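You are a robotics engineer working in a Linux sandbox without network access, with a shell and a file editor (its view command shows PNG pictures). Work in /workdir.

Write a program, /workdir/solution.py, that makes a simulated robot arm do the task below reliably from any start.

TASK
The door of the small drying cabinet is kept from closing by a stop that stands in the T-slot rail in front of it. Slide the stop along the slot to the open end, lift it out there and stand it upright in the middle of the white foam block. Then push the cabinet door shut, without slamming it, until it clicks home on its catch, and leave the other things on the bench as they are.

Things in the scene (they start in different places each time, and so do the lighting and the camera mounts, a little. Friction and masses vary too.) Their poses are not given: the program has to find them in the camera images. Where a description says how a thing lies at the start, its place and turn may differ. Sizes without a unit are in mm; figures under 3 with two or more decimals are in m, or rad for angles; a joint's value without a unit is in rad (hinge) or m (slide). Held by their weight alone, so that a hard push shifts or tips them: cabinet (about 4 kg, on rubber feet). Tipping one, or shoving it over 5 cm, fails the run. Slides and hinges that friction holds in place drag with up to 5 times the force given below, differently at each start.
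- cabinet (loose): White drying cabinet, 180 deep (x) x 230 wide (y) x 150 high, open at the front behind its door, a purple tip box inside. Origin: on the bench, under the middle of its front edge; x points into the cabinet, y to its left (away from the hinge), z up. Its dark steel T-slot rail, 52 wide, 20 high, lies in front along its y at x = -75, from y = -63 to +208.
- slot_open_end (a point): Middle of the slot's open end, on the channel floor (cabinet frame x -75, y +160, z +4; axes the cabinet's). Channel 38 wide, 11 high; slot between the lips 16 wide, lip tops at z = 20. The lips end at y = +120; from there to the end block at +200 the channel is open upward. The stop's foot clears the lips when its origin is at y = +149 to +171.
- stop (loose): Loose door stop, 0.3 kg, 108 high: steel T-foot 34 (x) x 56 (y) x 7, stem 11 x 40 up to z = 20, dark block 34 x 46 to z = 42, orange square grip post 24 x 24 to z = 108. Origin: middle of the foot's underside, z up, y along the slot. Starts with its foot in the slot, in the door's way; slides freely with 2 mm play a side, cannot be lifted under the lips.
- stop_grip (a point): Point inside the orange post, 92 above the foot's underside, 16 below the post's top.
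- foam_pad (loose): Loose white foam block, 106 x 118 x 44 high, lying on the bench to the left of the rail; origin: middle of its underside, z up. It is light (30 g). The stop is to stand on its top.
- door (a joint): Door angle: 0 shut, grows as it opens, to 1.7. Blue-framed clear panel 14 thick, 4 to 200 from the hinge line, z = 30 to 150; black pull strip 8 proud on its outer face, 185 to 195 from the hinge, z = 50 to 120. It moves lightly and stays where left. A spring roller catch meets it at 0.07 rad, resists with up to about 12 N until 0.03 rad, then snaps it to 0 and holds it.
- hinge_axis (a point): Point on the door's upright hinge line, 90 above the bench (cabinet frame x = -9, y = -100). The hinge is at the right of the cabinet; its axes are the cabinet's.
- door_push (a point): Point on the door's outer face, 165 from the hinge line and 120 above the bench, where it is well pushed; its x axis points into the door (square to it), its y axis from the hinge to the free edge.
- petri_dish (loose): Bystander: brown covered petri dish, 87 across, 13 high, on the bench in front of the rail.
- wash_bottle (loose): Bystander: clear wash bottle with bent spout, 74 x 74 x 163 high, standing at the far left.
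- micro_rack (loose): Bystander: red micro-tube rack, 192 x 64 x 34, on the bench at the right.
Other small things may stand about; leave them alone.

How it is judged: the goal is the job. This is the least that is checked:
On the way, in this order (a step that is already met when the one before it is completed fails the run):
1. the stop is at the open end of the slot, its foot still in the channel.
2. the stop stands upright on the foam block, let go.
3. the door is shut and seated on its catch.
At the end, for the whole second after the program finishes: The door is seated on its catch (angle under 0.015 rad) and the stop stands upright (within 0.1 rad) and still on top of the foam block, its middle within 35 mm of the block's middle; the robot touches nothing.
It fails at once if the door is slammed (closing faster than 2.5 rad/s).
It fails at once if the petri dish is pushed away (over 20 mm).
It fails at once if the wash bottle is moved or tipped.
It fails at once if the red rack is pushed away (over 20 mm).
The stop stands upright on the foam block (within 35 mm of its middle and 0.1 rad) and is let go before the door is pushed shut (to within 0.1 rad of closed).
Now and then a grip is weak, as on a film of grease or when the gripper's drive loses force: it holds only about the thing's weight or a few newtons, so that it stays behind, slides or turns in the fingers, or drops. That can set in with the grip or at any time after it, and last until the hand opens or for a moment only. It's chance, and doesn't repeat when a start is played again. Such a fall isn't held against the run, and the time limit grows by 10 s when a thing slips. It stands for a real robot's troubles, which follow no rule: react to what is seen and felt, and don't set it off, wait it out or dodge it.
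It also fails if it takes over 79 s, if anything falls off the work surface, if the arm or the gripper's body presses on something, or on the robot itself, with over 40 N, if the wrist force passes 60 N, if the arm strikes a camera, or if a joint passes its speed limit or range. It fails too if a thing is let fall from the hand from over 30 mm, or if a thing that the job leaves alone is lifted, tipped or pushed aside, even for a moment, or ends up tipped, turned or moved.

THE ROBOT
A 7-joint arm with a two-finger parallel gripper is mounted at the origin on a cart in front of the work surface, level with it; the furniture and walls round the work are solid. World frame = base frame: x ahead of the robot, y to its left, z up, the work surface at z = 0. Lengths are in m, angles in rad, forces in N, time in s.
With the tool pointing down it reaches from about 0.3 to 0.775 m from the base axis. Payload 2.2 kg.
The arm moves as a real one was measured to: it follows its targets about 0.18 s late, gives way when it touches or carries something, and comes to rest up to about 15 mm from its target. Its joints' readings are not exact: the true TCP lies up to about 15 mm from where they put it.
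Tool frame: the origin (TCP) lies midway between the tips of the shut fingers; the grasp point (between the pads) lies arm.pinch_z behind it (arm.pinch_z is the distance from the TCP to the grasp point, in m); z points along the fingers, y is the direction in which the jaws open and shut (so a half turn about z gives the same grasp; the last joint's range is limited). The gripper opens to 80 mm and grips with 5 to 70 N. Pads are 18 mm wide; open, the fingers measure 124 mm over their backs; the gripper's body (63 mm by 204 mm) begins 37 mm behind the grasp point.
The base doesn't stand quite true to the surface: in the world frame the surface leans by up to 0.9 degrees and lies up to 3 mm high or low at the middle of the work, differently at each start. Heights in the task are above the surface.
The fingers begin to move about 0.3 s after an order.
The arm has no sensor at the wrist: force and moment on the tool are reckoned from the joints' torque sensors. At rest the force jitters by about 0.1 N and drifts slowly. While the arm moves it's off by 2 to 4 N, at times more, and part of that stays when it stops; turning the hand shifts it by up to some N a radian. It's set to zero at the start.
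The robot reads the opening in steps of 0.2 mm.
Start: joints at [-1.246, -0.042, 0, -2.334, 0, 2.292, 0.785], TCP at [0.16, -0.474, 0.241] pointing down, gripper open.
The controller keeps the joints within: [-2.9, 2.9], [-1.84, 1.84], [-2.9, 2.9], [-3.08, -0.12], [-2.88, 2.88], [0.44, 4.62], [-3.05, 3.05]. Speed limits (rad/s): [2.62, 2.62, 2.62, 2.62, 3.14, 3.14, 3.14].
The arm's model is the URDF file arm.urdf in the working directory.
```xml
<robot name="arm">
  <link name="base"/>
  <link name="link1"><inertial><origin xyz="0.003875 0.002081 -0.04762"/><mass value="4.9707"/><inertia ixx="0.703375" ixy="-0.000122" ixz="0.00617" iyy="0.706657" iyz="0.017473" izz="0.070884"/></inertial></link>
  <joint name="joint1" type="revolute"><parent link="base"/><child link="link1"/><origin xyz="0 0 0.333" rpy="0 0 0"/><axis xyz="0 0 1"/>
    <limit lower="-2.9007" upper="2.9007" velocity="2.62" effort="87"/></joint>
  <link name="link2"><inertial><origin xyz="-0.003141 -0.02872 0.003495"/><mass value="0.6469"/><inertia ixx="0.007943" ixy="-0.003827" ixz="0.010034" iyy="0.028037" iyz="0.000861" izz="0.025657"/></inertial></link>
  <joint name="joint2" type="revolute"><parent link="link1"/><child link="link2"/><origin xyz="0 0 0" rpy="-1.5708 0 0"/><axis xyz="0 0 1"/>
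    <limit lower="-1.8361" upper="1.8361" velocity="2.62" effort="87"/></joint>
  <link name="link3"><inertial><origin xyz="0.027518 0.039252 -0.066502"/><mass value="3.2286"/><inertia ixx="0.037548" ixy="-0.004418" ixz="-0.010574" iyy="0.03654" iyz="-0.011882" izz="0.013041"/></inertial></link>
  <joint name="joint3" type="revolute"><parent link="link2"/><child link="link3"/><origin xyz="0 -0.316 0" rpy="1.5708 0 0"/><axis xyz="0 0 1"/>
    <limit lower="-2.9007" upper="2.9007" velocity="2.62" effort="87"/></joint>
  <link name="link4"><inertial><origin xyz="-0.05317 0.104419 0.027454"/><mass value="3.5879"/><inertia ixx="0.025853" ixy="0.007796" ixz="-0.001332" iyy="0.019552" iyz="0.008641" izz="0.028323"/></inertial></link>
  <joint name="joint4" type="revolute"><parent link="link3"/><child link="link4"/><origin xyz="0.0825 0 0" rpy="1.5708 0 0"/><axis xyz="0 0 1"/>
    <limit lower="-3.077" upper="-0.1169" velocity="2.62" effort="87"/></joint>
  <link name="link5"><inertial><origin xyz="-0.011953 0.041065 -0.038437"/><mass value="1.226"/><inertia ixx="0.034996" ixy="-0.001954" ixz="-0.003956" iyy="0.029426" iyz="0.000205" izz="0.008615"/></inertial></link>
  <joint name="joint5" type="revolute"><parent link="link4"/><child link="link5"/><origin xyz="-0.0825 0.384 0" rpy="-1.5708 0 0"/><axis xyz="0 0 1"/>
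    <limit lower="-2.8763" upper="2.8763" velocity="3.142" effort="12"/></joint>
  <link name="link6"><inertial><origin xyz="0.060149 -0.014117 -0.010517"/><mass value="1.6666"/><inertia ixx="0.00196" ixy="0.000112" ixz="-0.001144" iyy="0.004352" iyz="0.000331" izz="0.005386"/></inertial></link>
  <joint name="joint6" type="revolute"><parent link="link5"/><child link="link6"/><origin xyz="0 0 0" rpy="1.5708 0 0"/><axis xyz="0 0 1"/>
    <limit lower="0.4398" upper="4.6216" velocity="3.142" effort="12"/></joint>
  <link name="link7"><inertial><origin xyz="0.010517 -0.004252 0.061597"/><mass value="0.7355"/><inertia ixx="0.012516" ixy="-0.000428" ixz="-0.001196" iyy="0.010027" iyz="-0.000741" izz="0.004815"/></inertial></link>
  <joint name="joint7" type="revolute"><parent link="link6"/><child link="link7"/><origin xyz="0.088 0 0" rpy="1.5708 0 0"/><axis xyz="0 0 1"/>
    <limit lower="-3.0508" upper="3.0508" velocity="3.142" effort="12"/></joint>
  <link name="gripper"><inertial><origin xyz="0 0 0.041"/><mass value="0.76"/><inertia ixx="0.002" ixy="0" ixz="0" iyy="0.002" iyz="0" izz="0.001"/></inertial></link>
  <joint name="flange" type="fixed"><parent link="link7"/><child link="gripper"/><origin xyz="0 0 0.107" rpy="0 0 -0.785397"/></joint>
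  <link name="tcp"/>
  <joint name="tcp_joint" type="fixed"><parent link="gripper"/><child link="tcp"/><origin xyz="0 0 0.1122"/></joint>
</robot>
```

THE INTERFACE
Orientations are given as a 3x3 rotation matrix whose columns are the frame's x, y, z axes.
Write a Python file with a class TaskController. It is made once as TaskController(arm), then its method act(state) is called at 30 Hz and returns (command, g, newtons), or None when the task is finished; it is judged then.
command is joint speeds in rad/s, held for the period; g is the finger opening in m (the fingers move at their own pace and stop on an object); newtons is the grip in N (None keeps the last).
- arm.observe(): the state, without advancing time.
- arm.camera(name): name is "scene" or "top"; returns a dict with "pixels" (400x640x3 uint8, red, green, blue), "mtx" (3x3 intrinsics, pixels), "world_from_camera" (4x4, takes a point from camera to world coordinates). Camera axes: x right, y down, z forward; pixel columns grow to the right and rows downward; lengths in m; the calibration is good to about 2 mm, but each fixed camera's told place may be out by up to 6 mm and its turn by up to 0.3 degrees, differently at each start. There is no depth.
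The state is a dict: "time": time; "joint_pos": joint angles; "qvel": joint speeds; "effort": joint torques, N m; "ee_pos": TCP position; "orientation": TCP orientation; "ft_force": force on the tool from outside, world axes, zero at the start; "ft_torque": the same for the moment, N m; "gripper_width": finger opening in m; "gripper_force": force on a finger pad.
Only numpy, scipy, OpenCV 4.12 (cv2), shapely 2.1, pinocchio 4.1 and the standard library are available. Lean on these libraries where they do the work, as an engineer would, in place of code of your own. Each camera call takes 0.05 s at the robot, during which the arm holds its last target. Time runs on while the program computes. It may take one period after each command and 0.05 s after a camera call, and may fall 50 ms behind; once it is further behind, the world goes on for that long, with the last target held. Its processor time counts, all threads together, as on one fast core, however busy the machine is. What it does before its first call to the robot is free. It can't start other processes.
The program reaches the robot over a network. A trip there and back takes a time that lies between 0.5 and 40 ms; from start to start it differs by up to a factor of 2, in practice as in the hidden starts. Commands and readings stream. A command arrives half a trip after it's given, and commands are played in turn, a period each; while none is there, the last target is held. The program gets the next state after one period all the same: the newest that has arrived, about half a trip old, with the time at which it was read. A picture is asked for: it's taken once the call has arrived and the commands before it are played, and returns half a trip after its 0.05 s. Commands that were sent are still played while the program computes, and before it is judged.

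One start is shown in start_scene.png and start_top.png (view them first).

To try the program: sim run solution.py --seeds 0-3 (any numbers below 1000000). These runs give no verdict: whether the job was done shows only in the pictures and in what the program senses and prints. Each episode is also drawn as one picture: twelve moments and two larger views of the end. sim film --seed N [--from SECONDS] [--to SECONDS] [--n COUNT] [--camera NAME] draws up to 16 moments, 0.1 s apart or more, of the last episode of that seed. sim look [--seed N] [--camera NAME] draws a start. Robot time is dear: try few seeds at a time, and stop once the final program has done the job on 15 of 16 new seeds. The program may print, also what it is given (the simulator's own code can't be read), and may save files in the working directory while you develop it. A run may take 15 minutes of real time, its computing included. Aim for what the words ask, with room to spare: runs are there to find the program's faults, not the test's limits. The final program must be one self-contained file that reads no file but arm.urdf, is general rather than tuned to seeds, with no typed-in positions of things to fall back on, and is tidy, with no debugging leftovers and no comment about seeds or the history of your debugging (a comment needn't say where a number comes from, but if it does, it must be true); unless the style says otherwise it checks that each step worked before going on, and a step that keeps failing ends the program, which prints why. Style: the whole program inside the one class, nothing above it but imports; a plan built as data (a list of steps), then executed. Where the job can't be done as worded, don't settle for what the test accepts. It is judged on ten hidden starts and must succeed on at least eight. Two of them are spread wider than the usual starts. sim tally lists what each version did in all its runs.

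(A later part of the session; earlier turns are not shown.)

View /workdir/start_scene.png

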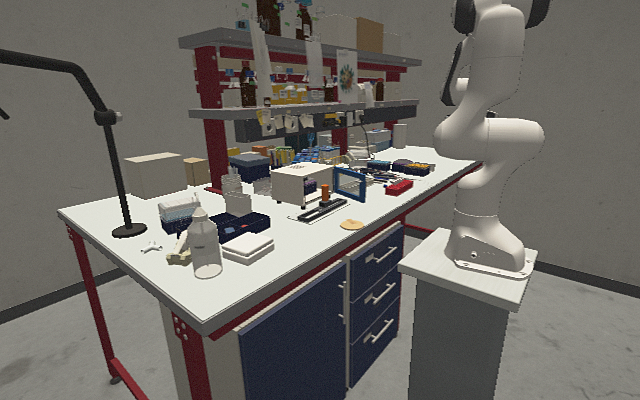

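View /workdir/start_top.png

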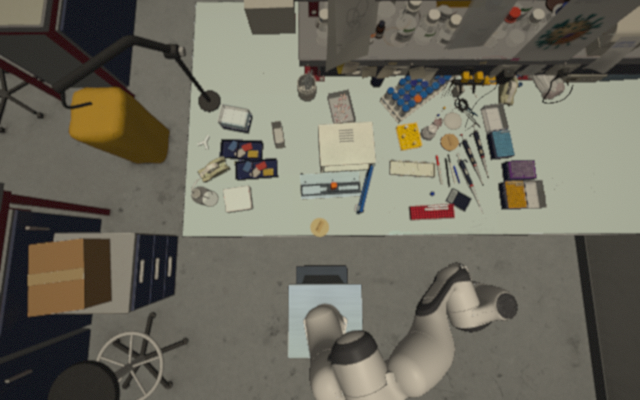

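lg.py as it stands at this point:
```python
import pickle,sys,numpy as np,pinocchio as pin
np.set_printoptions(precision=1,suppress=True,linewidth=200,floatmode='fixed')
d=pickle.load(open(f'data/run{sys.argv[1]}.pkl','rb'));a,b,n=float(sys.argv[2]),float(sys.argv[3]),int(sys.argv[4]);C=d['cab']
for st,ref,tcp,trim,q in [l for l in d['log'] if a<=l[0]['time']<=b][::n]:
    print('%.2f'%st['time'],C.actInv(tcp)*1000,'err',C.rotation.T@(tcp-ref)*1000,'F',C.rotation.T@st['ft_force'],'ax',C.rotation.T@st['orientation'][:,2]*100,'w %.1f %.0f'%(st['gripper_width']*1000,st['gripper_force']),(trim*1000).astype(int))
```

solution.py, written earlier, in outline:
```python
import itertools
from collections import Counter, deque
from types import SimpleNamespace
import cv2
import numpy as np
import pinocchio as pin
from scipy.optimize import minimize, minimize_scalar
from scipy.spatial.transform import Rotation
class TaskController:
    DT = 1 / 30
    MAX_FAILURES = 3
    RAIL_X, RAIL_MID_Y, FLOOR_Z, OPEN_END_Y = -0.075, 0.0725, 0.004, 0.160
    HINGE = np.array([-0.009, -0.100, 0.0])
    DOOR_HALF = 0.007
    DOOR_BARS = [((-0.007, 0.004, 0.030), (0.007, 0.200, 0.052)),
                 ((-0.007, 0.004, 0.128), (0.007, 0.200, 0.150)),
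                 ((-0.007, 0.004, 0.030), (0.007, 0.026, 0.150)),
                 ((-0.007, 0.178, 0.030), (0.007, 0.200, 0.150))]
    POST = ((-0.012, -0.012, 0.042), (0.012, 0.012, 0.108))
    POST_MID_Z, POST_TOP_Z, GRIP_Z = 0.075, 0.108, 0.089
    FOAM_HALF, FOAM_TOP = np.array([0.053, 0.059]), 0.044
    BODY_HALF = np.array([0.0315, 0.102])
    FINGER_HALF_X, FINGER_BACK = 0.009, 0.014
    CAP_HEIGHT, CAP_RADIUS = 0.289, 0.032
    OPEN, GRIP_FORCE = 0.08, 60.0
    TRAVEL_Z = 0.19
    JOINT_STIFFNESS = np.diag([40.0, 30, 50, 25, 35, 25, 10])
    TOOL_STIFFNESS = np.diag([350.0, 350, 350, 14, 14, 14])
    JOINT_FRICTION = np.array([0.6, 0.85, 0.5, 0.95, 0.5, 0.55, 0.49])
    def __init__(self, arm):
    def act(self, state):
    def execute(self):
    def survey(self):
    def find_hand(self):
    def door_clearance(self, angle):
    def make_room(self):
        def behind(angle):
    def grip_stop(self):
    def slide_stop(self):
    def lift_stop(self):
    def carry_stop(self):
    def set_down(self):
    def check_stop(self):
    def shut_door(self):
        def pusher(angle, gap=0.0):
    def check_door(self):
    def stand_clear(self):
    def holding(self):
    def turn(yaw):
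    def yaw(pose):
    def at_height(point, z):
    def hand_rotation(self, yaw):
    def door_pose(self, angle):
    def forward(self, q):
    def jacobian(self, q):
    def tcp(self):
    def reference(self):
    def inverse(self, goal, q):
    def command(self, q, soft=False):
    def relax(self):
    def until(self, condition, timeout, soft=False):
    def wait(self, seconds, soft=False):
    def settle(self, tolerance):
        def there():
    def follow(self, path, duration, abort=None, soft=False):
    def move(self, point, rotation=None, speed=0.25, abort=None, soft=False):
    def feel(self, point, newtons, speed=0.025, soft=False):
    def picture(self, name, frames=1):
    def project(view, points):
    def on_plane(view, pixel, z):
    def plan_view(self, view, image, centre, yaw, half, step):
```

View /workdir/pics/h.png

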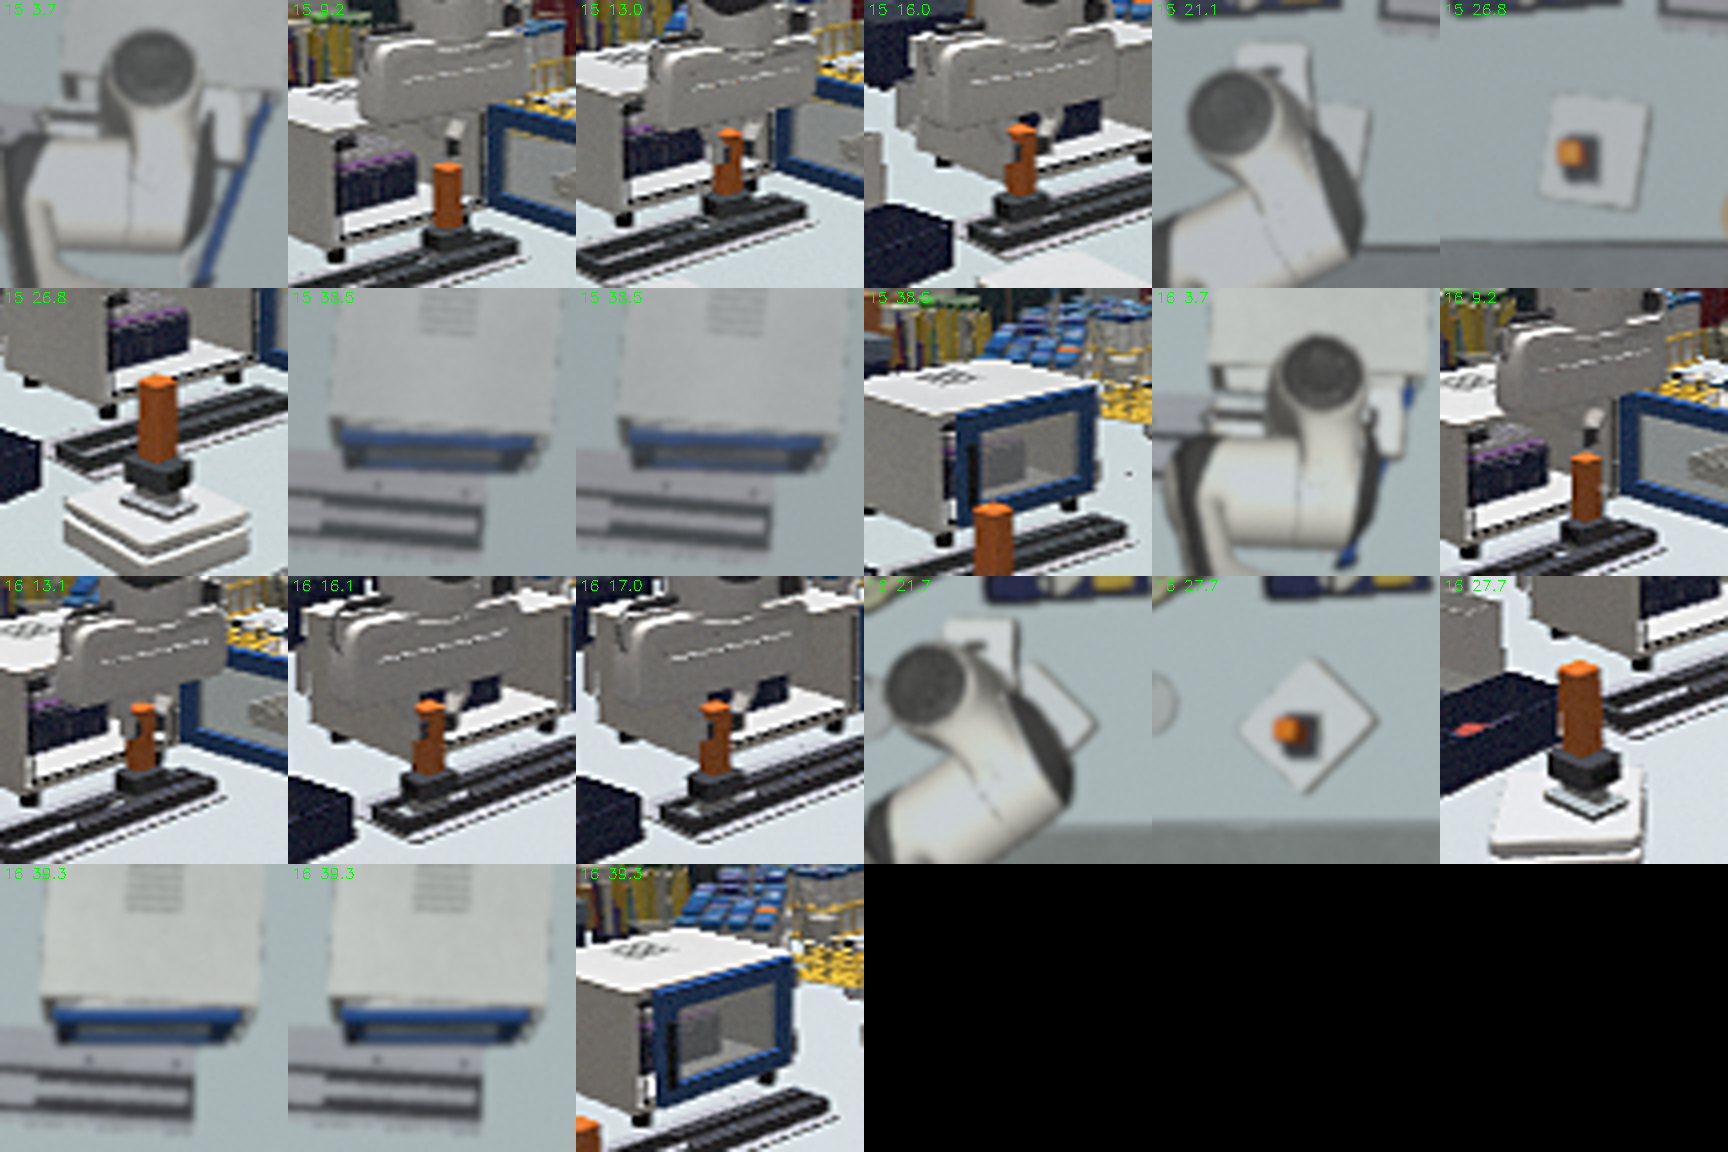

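```bash
cd /workdir; python3 lg.py 16 36.1 37.4 1 | cut -c1-110; echo; python3 lg.py 15 35.2 36.6 1 | cut -c1-110
cat > ov.py <<'E'
import pickle,sys,numpy as np,cv2
from solution import TaskController
class A:
    pinch_z=.0088
    def camera(s,n): return s.c
R=[]
for s in sys.argv[1:]:
    d=pickle.load(open(f'data/run{s}.pkl','rb'));a=A();c=TaskController(a);c.cabinet=d['cab'];T=[]
    for nm in('top','scene'):
        n,a.c,st,off,c.scene_shift=[p for p in d['pics'] if p[0]==nm][-1];v=c.picture(n);print(s,n,c.find_door(v))
        w=c.window(v,c.cabinet.act(np.array([0,0,.1])),40);im=cv2.resize(v.image[w],None,fx=11,fy=11,interpolation=cv2.INTER_CUBIC).clip(0,255).astype('u1')
        def pl(pose,pts,col):
            uv=(c.project(v,np.array([pose.act(np.array(p,float)) for p in pts]))-[w[1].start,w[0].start]+.5)*11;cv2.polylines(im,[np.int32(uv)],True,col)
        pl(c.door_pose(0),[(-.007,.004,.15),(.007,.004,.15),(.007,.2,.15),(-.007,.2,.15),(-.007,.2,.03),(-.007,.004,.03),(-.007,.004,.15),(-.007,.2,.15)],(255,0,0))
        pl(c.cabinet,[(0,-.115,.15),(0,.115,.15),(.18,.115,.15),(.18,-.115,.15)],(0,255,0));T.append(im)
    R.append(np.hstack(T))
cv2.imwrite('pics/h.png',np.vstack(R)[...,::-1])
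E
python3 ov.py 15 16
```

View /workdir/pics/h.png

```text
36.10 [-37.1  55.8 121.5] err [-4.8  0.2  1.5] F [1.0 1.7 0.7] ax [ 24.3   4.0 -96.9] w 0.5 0 [  6   3  -9  15
36.13 [-36.1  55.9 121.5] err [-4.6  0.3  1.5] F [1.3 2.1 0.6] ax [ 24.3   4.0 -96.9] w 0.5 0 [  6   4  -9  15
36.17 [-35.0  56.0 121.4] err [-4.3  0.4  1.4] F [1.8 2.0 0.9] ax [ 24.3   4.0 -96.9] w 0.5 0 [  6   4  -9  16
36.20 [-33.9  56.1 121.4] err [-4.1  0.6  1.4] F [1.5 1.4 1.4] ax [ 24.3   4.0 -96.9] w 0.5 0 [  6   5  -9  16
36.23 [-32.8  56.2 121.3] err [-3.9  0.7  1.3] F [1.0 1.7 1.1] ax [ 24.4   4.0 -96.9] w 0.5 0 [  5   5  -9  17
36.27 [-31.8  56.3 121.2] err [-3.6  0.8  1.2] F [0.4 1.7 1.2] ax [ 24.4   4.0 -96.9] w 0.5 0 [  5   6  -9  17
36.30 [-30.7  56.4 121.1] err [-3.4  0.9  1.1] F [0.6 1.6 1.1] ax [ 24.4   4.0 -96.9] w 0.5 0 [  5   6  -8  17
36.33 [-29.7  56.5 121.0] err [-3.2  1.0  1.0] F [0.7 1.7 1.3] ax [ 24.4   4.0 -96.9] w 0.5 0 [  5   6  -8  17
36.37 [-28.7  56.7 120.9] err [-3.1  1.1  0.9] F [0.4 1.5 0.8] ax [ 24.4   4.0 -96.9] w 0.5 0 [  5   7  -8  18
36.40 [-27.8  56.7 120.8] err [-3.0  1.2  0.8] F [-3.2  1.3  3.9] ax [ 24.4   4.0 -96.9] w 0.5 2 [  5   7  -8 
36.43 [-27.6  56.8 120.7] err [-3.6  1.2  0.7] F [-4.9  1.0  5.6] ax [ 24.2   4.0 -96.9] w 0.5 3 [  5   7  -8 
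36.47 [-27.6  56.7 120.8] err [-4.5  1.1  0.8] F [-3.7  1.0  2.9] ax [ 24.0   4.0 -97.0] w 0.5 2 [  4   8  -8 
36.50 [-27.7  56.7 120.9] err [-5.4  1.1  0.9] F [-3.0  1.1  2.4] ax [ 23.8   4.0 -97.1] w 0.5 2 [  4   8  -8 
36.53 [-27.6  56.7 120.9] err [-6.2  1.1  0.9] F [-3.6  1.3  2.8] ax [ 23.6   4.0 -97.1] w 0.5 3 [  4   9  -8 
36.57 [-27.6  56.7 120.9] err [-6.9  1.1  0.9] F [-4.7  1.4  3.5] ax [ 23.4   4.0 -97.1] w 0.5 3 [  4  10  -8 
36.60 [-27.5  56.7 120.9] err [-7.7  1.1  0.9] F [-5.3  1.3  3.8] ax [ 23.3   4.0 -97.2] w 0.5 4 [  3  11  -8 
36.63 [-27.4  56.6 120.9] err [-8.5  1.1  0.9] F [-6.1  1.3  4.0] ax [ 23.2   4.0 -97.2] w 0.5 4 [  3  12  -8 
36.67 [-27.4  56.6 120.9] err [-9.3  1.1  0.9] F [-6.8  1.5  4.3] ax [ 23.2   4.0 -97.2] w 0.5 4 [  3  13  -8 
36.70 [-27.3  56.6 120.9] err [-10.0   1.0   0.9] F [-7.8  1.3  4.9] ax [ 23.1   4.0 -97.2] w 0.5 5 [  3  14  
36.73 [-27.3  56.6 120.9] err [-10.8   1.0   0.9] F [-8.6  1.5  5.3] ax [ 23.1   3.9 -97.2] w 0.5 5 [  2  16  
36.77 [-27.2  56.6 120.9] err [-11.6   1.0   0.9] F [-9.4  1.6  5.5] ax [ 23.0   3.9 -97.2] w 0.5 5 [  2  17  
36.80 [-27.2  56.6 120.9] err [-12.4   1.0   0.9] F [-10.0   1.7   5.8] ax [ 22.9   3.9 -97.3] w 0.5 6 [  2  1
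36.83 [-27.1  56.6 120.9] err [-13.2   1.0   0.9] F [-10.9   1.7   5.9] ax [ 22.8   3.9 -97.3] w 0.5 6 [  2  2
36.87 [-27.1  56.6 121.0] err [-14.0   1.0   1.0] F [-12.0   1.7   5.8] ax [ 22.7   3.9 -97.3] w 0.5 7 [  1  2
36.90 [-27.0  56.6 121.0] err [-14.7   1.0   1.0] F [-12.3   1.8   5.5] ax [ 22.5   3.9 -97.4] w 0.5 7 [  1  2
36.93 [-26.9  56.6 121.0] err [-15.4   1.0   1.0] F [-14.0   1.5   7.2] ax [ 22.3   3.9 -97.4] w 0.5 8 [  1  2
36.97 [-26.7  56.6 121.0] err [-16.1   1.0   1.0] F [-15.9   1.3   8.4] ax [ 22.2   3.9 -97.4] w 0.5 8 [  0  3
37.00 [-26.7  56.6 121.0] err [ 0.0  0.0 -0.1] F [-16.9   1.1   8.3] ax [ 22.0   3.9 -97.5] w 0.5 9 [  4   2  
37.03 [-26.6  56.5 121.0] err [ 0.3 -0.0 -0.5] F [-18.2   1.3   8.9] ax [ 21.9   3.9 -97.5] w 0.5 9 [  4   2  
37.07 [-26.2  56.6 121.1] err [ 1.2  0.0 -1.7] F [-11.5   1.6   4.1] ax [ 21.9   3.9 -97.5] w 0.5 6 [  4   2  
37.10 [-25.3  56.7 121.1] err [ 3.1  0.1 -4.0] F [-7.0  2.3  3.9] ax [ 22.0   3.9 -97.5] w 0.5 5 [  4   1  -9 
37.13 [-25.1  56.7 121.0] err [ 4.7  0.1 -7.5] F [-2.0  2.4  1.1] ax [ 22.0   3.9 -97.5] w 0.5 1 [  4   1  -9 
37.17 [-25.1  56.7 121.2] err [  6.7   0.1 -12.0] F [-0.2  2.1  0.2] ax [ 22.0   3.9 -97.5] w 0.5 1 [  4   1  
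37.20 [-25.1  56.7 121.4] err [  9.2   0.1 -17.5] F [ 0.8  1.5 -0.6] ax [ 22.0   3.9 -97.5] w 0.5 0 [  4   1  
37.23 [-25.2  56.6 122.1] err [ 11.9   0.1 -23.4] F [ 1.2  1.5 -0.8] ax [ 22.0   3.9 -97.5] w 0.5 0 [  4   0  
37.27 [-25.4  56.5 123.6] err [ 14.7  -0.0 -28.8] F [ 1.8  1.3 -1.2] ax [ 22.1   3.9 -97.5] w 0.5 0 [  4   0  
37.30 [-25.9  56.4 126.3] err [ 17.3  -0.1 -33.3] F [ 2.2  1.9 -1.6] ax [ 22.1   3.9 -97.4] w 0.5 0 [  4   0  
37.33 [-26.8  56.4 130.1] err [ 19.4  -0.2 -36.5] F [ 2.7  1.0 -1.9] ax [ 22.1   3.9 -97.4] w 0.5 0 [  4   0  
37.37 [-28.2  56.3 135.3] err [ 20.8  -0.2 -37.9] F [ 2.9  0.9 -2.5] ax [ 22.1   3.9 -97.5] w 0.5 0 [  4  -1  
37.40 [-30.1  56.3 141.7] err [ 21.4  -0.3 -37.2] F [ 2.0  1.1 -1.5] ax [ 22.0   3.9 -97.5] w 0.5 0 [  4  -2  

35.22 [-35.3  56.1 121.5] err [-4.4  0.9  1.5] F [-3.9  0.1  0.4] ax [ 24.3   4.0 -96.9] w 0.5 0 [  6   5 -10 
35.25 [-34.2  56.2 121.4] err [-4.1  1.1  1.4] F [-4.1 -0.4  0.9] ax [ 24.4   4.0 -96.9] w 0.5 0 [  5   5 -10 
35.28 [-33.1  56.3 121.4] err [-3.9  1.2  1.4] F [-4.0 -0.2  1.2] ax [ 24.4   4.0 -96.9] w 0.5 0 [  5   5 -10 
35.32 [-32.1  56.4 121.3] err [-3.7  1.2  1.3] F [-3.7 -1.0  1.5] ax [ 24.4   4.0 -96.9] w 0.5 0 [  5   6 -10 
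35.35 [-31.0  56.4 121.2] err [-3.5  1.3  1.2] F [-3.6 -0.7  2.2] ax [ 24.4   4.0 -96.9] w 0.5 0 [  5   6 -10 
35.38 [-30.0  56.4 121.1] err [-3.3  1.3  1.1] F [-3.6 -0.1  1.9] ax [ 24.4   4.0 -96.9] w 0.5 0 [  5   7 -10 
35.42 [-29.1  56.4 121.0] err [-3.1  1.3  1.0] F [-3.6  0.1  1.7] ax [ 24.4   4.0 -96.9] w 0.5 0 [  5   7 -10 
35.45 [-28.1  56.4 120.9] err [-3.0  1.3  0.9] F [-2.9  0.7  1.4] ax [ 24.4   4.0 -96.9] w 0.5 0 [  4   7 -10 
35.48 [-27.2  56.4 120.7] err [-2.9  1.2  0.7] F [-5.6  0.9  3.9] ax [ 24.4   4.0 -96.9] w 0.5 2 [  4   7 -10 
35.52 [-26.9  56.4 120.6] err [-3.4  1.3  0.6] F [-8.6  0.0  6.4] ax [ 24.3   4.0 -96.9] w 0.5 3 [  4   7  -9 
35.55 [-26.9  56.4 120.7] err [-4.3  1.2  0.7] F [-7.5 -0.1  4.6] ax [ 24.0   4.0 -97.0] w 0.5 3 [  4   8  -9 
35.58 [-27.0  56.3 120.8] err [-5.1  1.2  0.8] F [-6.6  0.4  3.2] ax [ 23.8   3.9 -97.0] w 0.5 2 [  3   8  -9 
35.62 [-26.9  56.3 120.8] err [-5.9  1.2  0.8] F [-7.1  0.2  3.6] ax [ 23.6   3.9 -97.1] w 0.5 2 [  3   9  -9 
35.65 [-26.9  56.3 120.8] err [-6.7  1.2  0.8] F [-8.3  0.2  4.7] ax [ 23.5   3.9 -97.1] w 0.5 3 [  3  10  -9 
35.68 [-26.8  56.3 120.8] err [-7.5  1.1  0.8] F [-9.0 -0.0  5.1] ax [ 23.3   3.9 -97.2] w 0.5 3 [  2  11  -9 
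35.72 [-26.8  56.3 120.8] err [-8.2  1.1  0.8] F [-9.6  0.0  5.0] ax [ 23.2   3.9 -97.2] w 0.5 4 [  2  12  -9 
35.75 [-26.7  56.3 120.8] err [-9.0  1.1  0.8] F [-10.3   0.0   5.3] ax [ 23.1   3.9 -97.2] w 0.5 4 [  2  13  
35.78 [-26.6  56.3 120.8] err [-9.8  1.1  0.8] F [-11.4   0.1   5.8] ax [ 23.1   3.9 -97.2] w 0.5 5 [  1  14  
35.82 [-26.6  56.3 120.8] err [-10.5   1.1   0.8] F [-12.1   0.1   6.0] ax [ 23.0   3.9 -97.2] w 0.5 5 [  1  1
35.85 [-26.5  56.3 120.8] err [-11.3   1.1   0.8] F [-12.9   0.1   6.5] ax [ 23.0   3.9 -97.3] w 0.5 5 [  1  1
35.88 [-26.4  56.3 120.8] err [-12.0   1.1   0.8] F [-13.0   0.0   6.2] ax [ 22.9   3.9 -97.3] w 0.5 5 [  0  1
35.92 [-26.3  56.3 120.8] err [-12.7   1.1   0.8] F [-14.7  -0.0   7.4] ax [ 22.8   3.9 -97.3] w 0.5 6 [  0  2
35.95 [-26.2  56.3 120.8] err [-13.5   1.1   0.8] F [-15.8   0.1   7.6] ax [ 22.7   3.8 -97.3] w 0.5 7 [  0  2
35.98 [-26.2  56.2 120.8] err [-14.3   1.1   0.8] F [-16.6   0.2   7.3] ax [ 22.5   3.8 -97.4] w 0.5 7 [  0  2
36.02 [-26.1  56.2 120.9] err [-15.0   1.1   0.9] F [-17.4   0.3   7.7] ax [ 22.3   3.8 -97.4] w 0.5 7 [  0  2
36.05 [-26.1  56.2 120.9] err [-15.8   1.0   0.9] F [-18.6   0.4   7.9] ax [ 22.1   3.8 -97.4] w 0.5 8 [ -1  2
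36.08 [-26.0  56.2 120.9] err [-16.6   1.0   0.9] F [-19.9   0.3   8.4] ax [ 22.0   3.8 -97.5] w 0.5 9 [ -1  3
36.12 [-25.9  56.2 120.9] err [ 0.0  0.0 -0.1] F [-21.2   0.4   9.2] ax [ 21.8   3.8 -97.5] w 0.5 9 [  4   2  
36.15 [-25.9  56.1 120.9] err [ 0.3 -0.0 -0.5] F [-22.7   0.3   9.8] ax [ 21.7   3.8 -97.5] w 0.5 10 [  4   2 
36.18 [-25.3  56.2 121.0] err [ 1.4  0.0 -1.7] F [-14.9   1.3   3.9] ax [ 21.7   3.8 -97.5] w 0.5 6 [  4   2  
36.22 [-24.1  56.3 121.0] err [ 3.5  0.2 -4.0] F [-10.4   1.4   5.0] ax [ 21.9   3.8 -97.5] w 0.5 4 [  4   2  
36.25 [-23.8  56.4 120.9] err [ 5.3  0.3 -7.5] F [-4.5  0.5  3.3] ax [ 21.9   3.8 -97.5] w 0.5 1 [  4   2  -9 
36.28 [-23.8  56.4 121.1] err [  7.4   0.3 -12.0] F [-3.2 -0.1  2.2] ax [ 21.9   3.8 -97.5] w 0.5 0 [  4   1  
36.32 [-23.7  56.3 121.4] err [  9.9   0.2 -17.4] F [-2.9 -0.6  1.8] ax [ 22.0   3.8 -97.5] w 0.5 0 [  4   1  
36.35 [-23.8  56.3 122.2] err [ 12.6   0.1 -23.2] F [-2.6 -0.7  1.6] ax [ 22.0   3.8 -97.5] w 0.5 0 [  4   1  
36.38 [-24.0  56.2 123.7] err [ 15.4   0.0 -28.7] F [-2.4 -1.0  0.5] ax [ 22.0   3.8 -97.5] w 0.5 0 [  4   0  
36.42 [-24.6  56.1 126.3] err [ 17.9  -0.1 -33.2] F [-2.3 -0.4 -1.5] ax [ 22.1   3.8 -97.5] w 0.5 0 [  4   0  
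36.45 [-25.6  56.0 130.1] err [ 19.8  -0.1 -36.3] F [-1.9 -0.8 -1.6] ax [ 22.1   3.8 -97.5] w 0.5 0 [  4   0  
36.48 [-27.1  56.0 135.2] err [ 21.2  -0.2 -37.8] F [-2.1 -1.1 -0.9] ax [ 22.0   3.8 -97.5] w 0.5 0 [  4   0  
36.52 [-29.0  55.9 141.6] err [ 21.7  -0.2 -37.1] F [-1.5 -0.7 -0.4] ax [ 22.0   3.8 -97.5] w 0.5 0 [  5  -1  
36.55 [-31.3  56.0 149.0] err [ 21.4  -0.2 -34.4] F [-1.3  0.2 -0.3] ax [ 21.9   3.8 -97.5] w 0.5 0 [  5  -2  
36.58 [-34.0  56.0 157.1] err [ 20.2  -0.1 -29.8] F [-1.6 -0.8 -0.3] ax [ 21.8   3.8 -97.5] w 0.5 0 [  5  -3  
15 top 0.05113187987034607
15 scene 0.06910832634718668
16 top 0.0527878020650443
16 scene 0.05801045070360742
```

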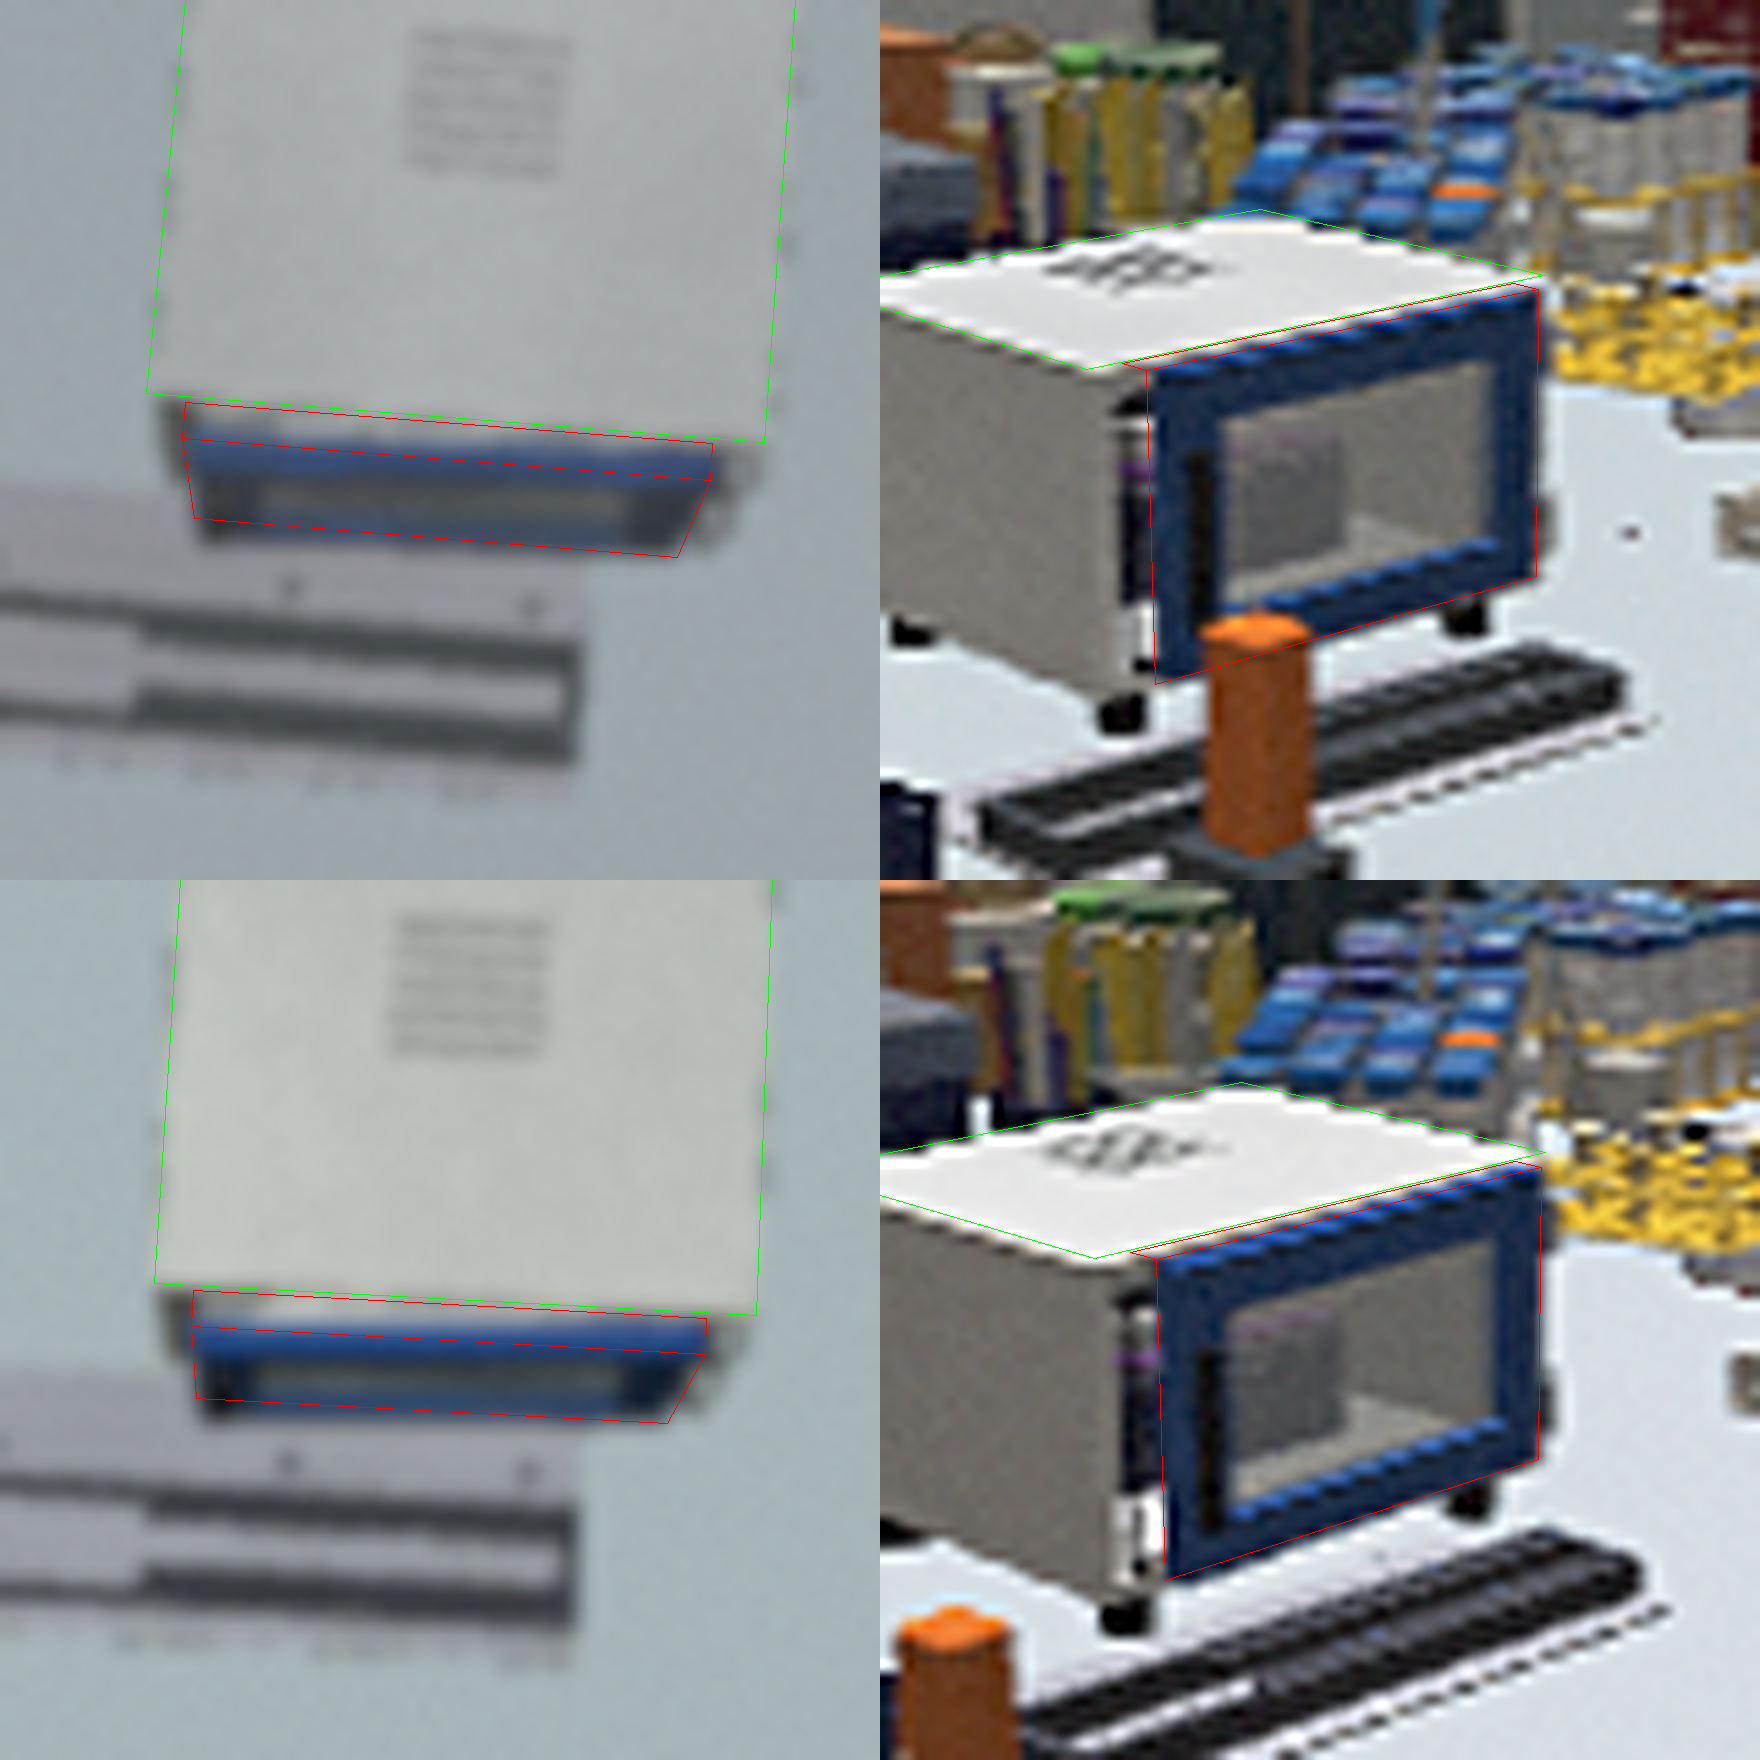

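```bash
cd /workdir; sim film --seed 16 --from 34.5 --to 37.8 --n 4 --camera scene; ls -t pics | head -2; python3 -c "
import cv2,glob,os
f=max(glob.glob('pics/*'),key=os.path.getmtime);a=cv2.imread(f);print(f,a.shape)"
```

```text
picture: /workdir/pics/part_0_16.png
part_0_16.png
h.png
pics/part_0_16.png (900, 1200, 3)
```

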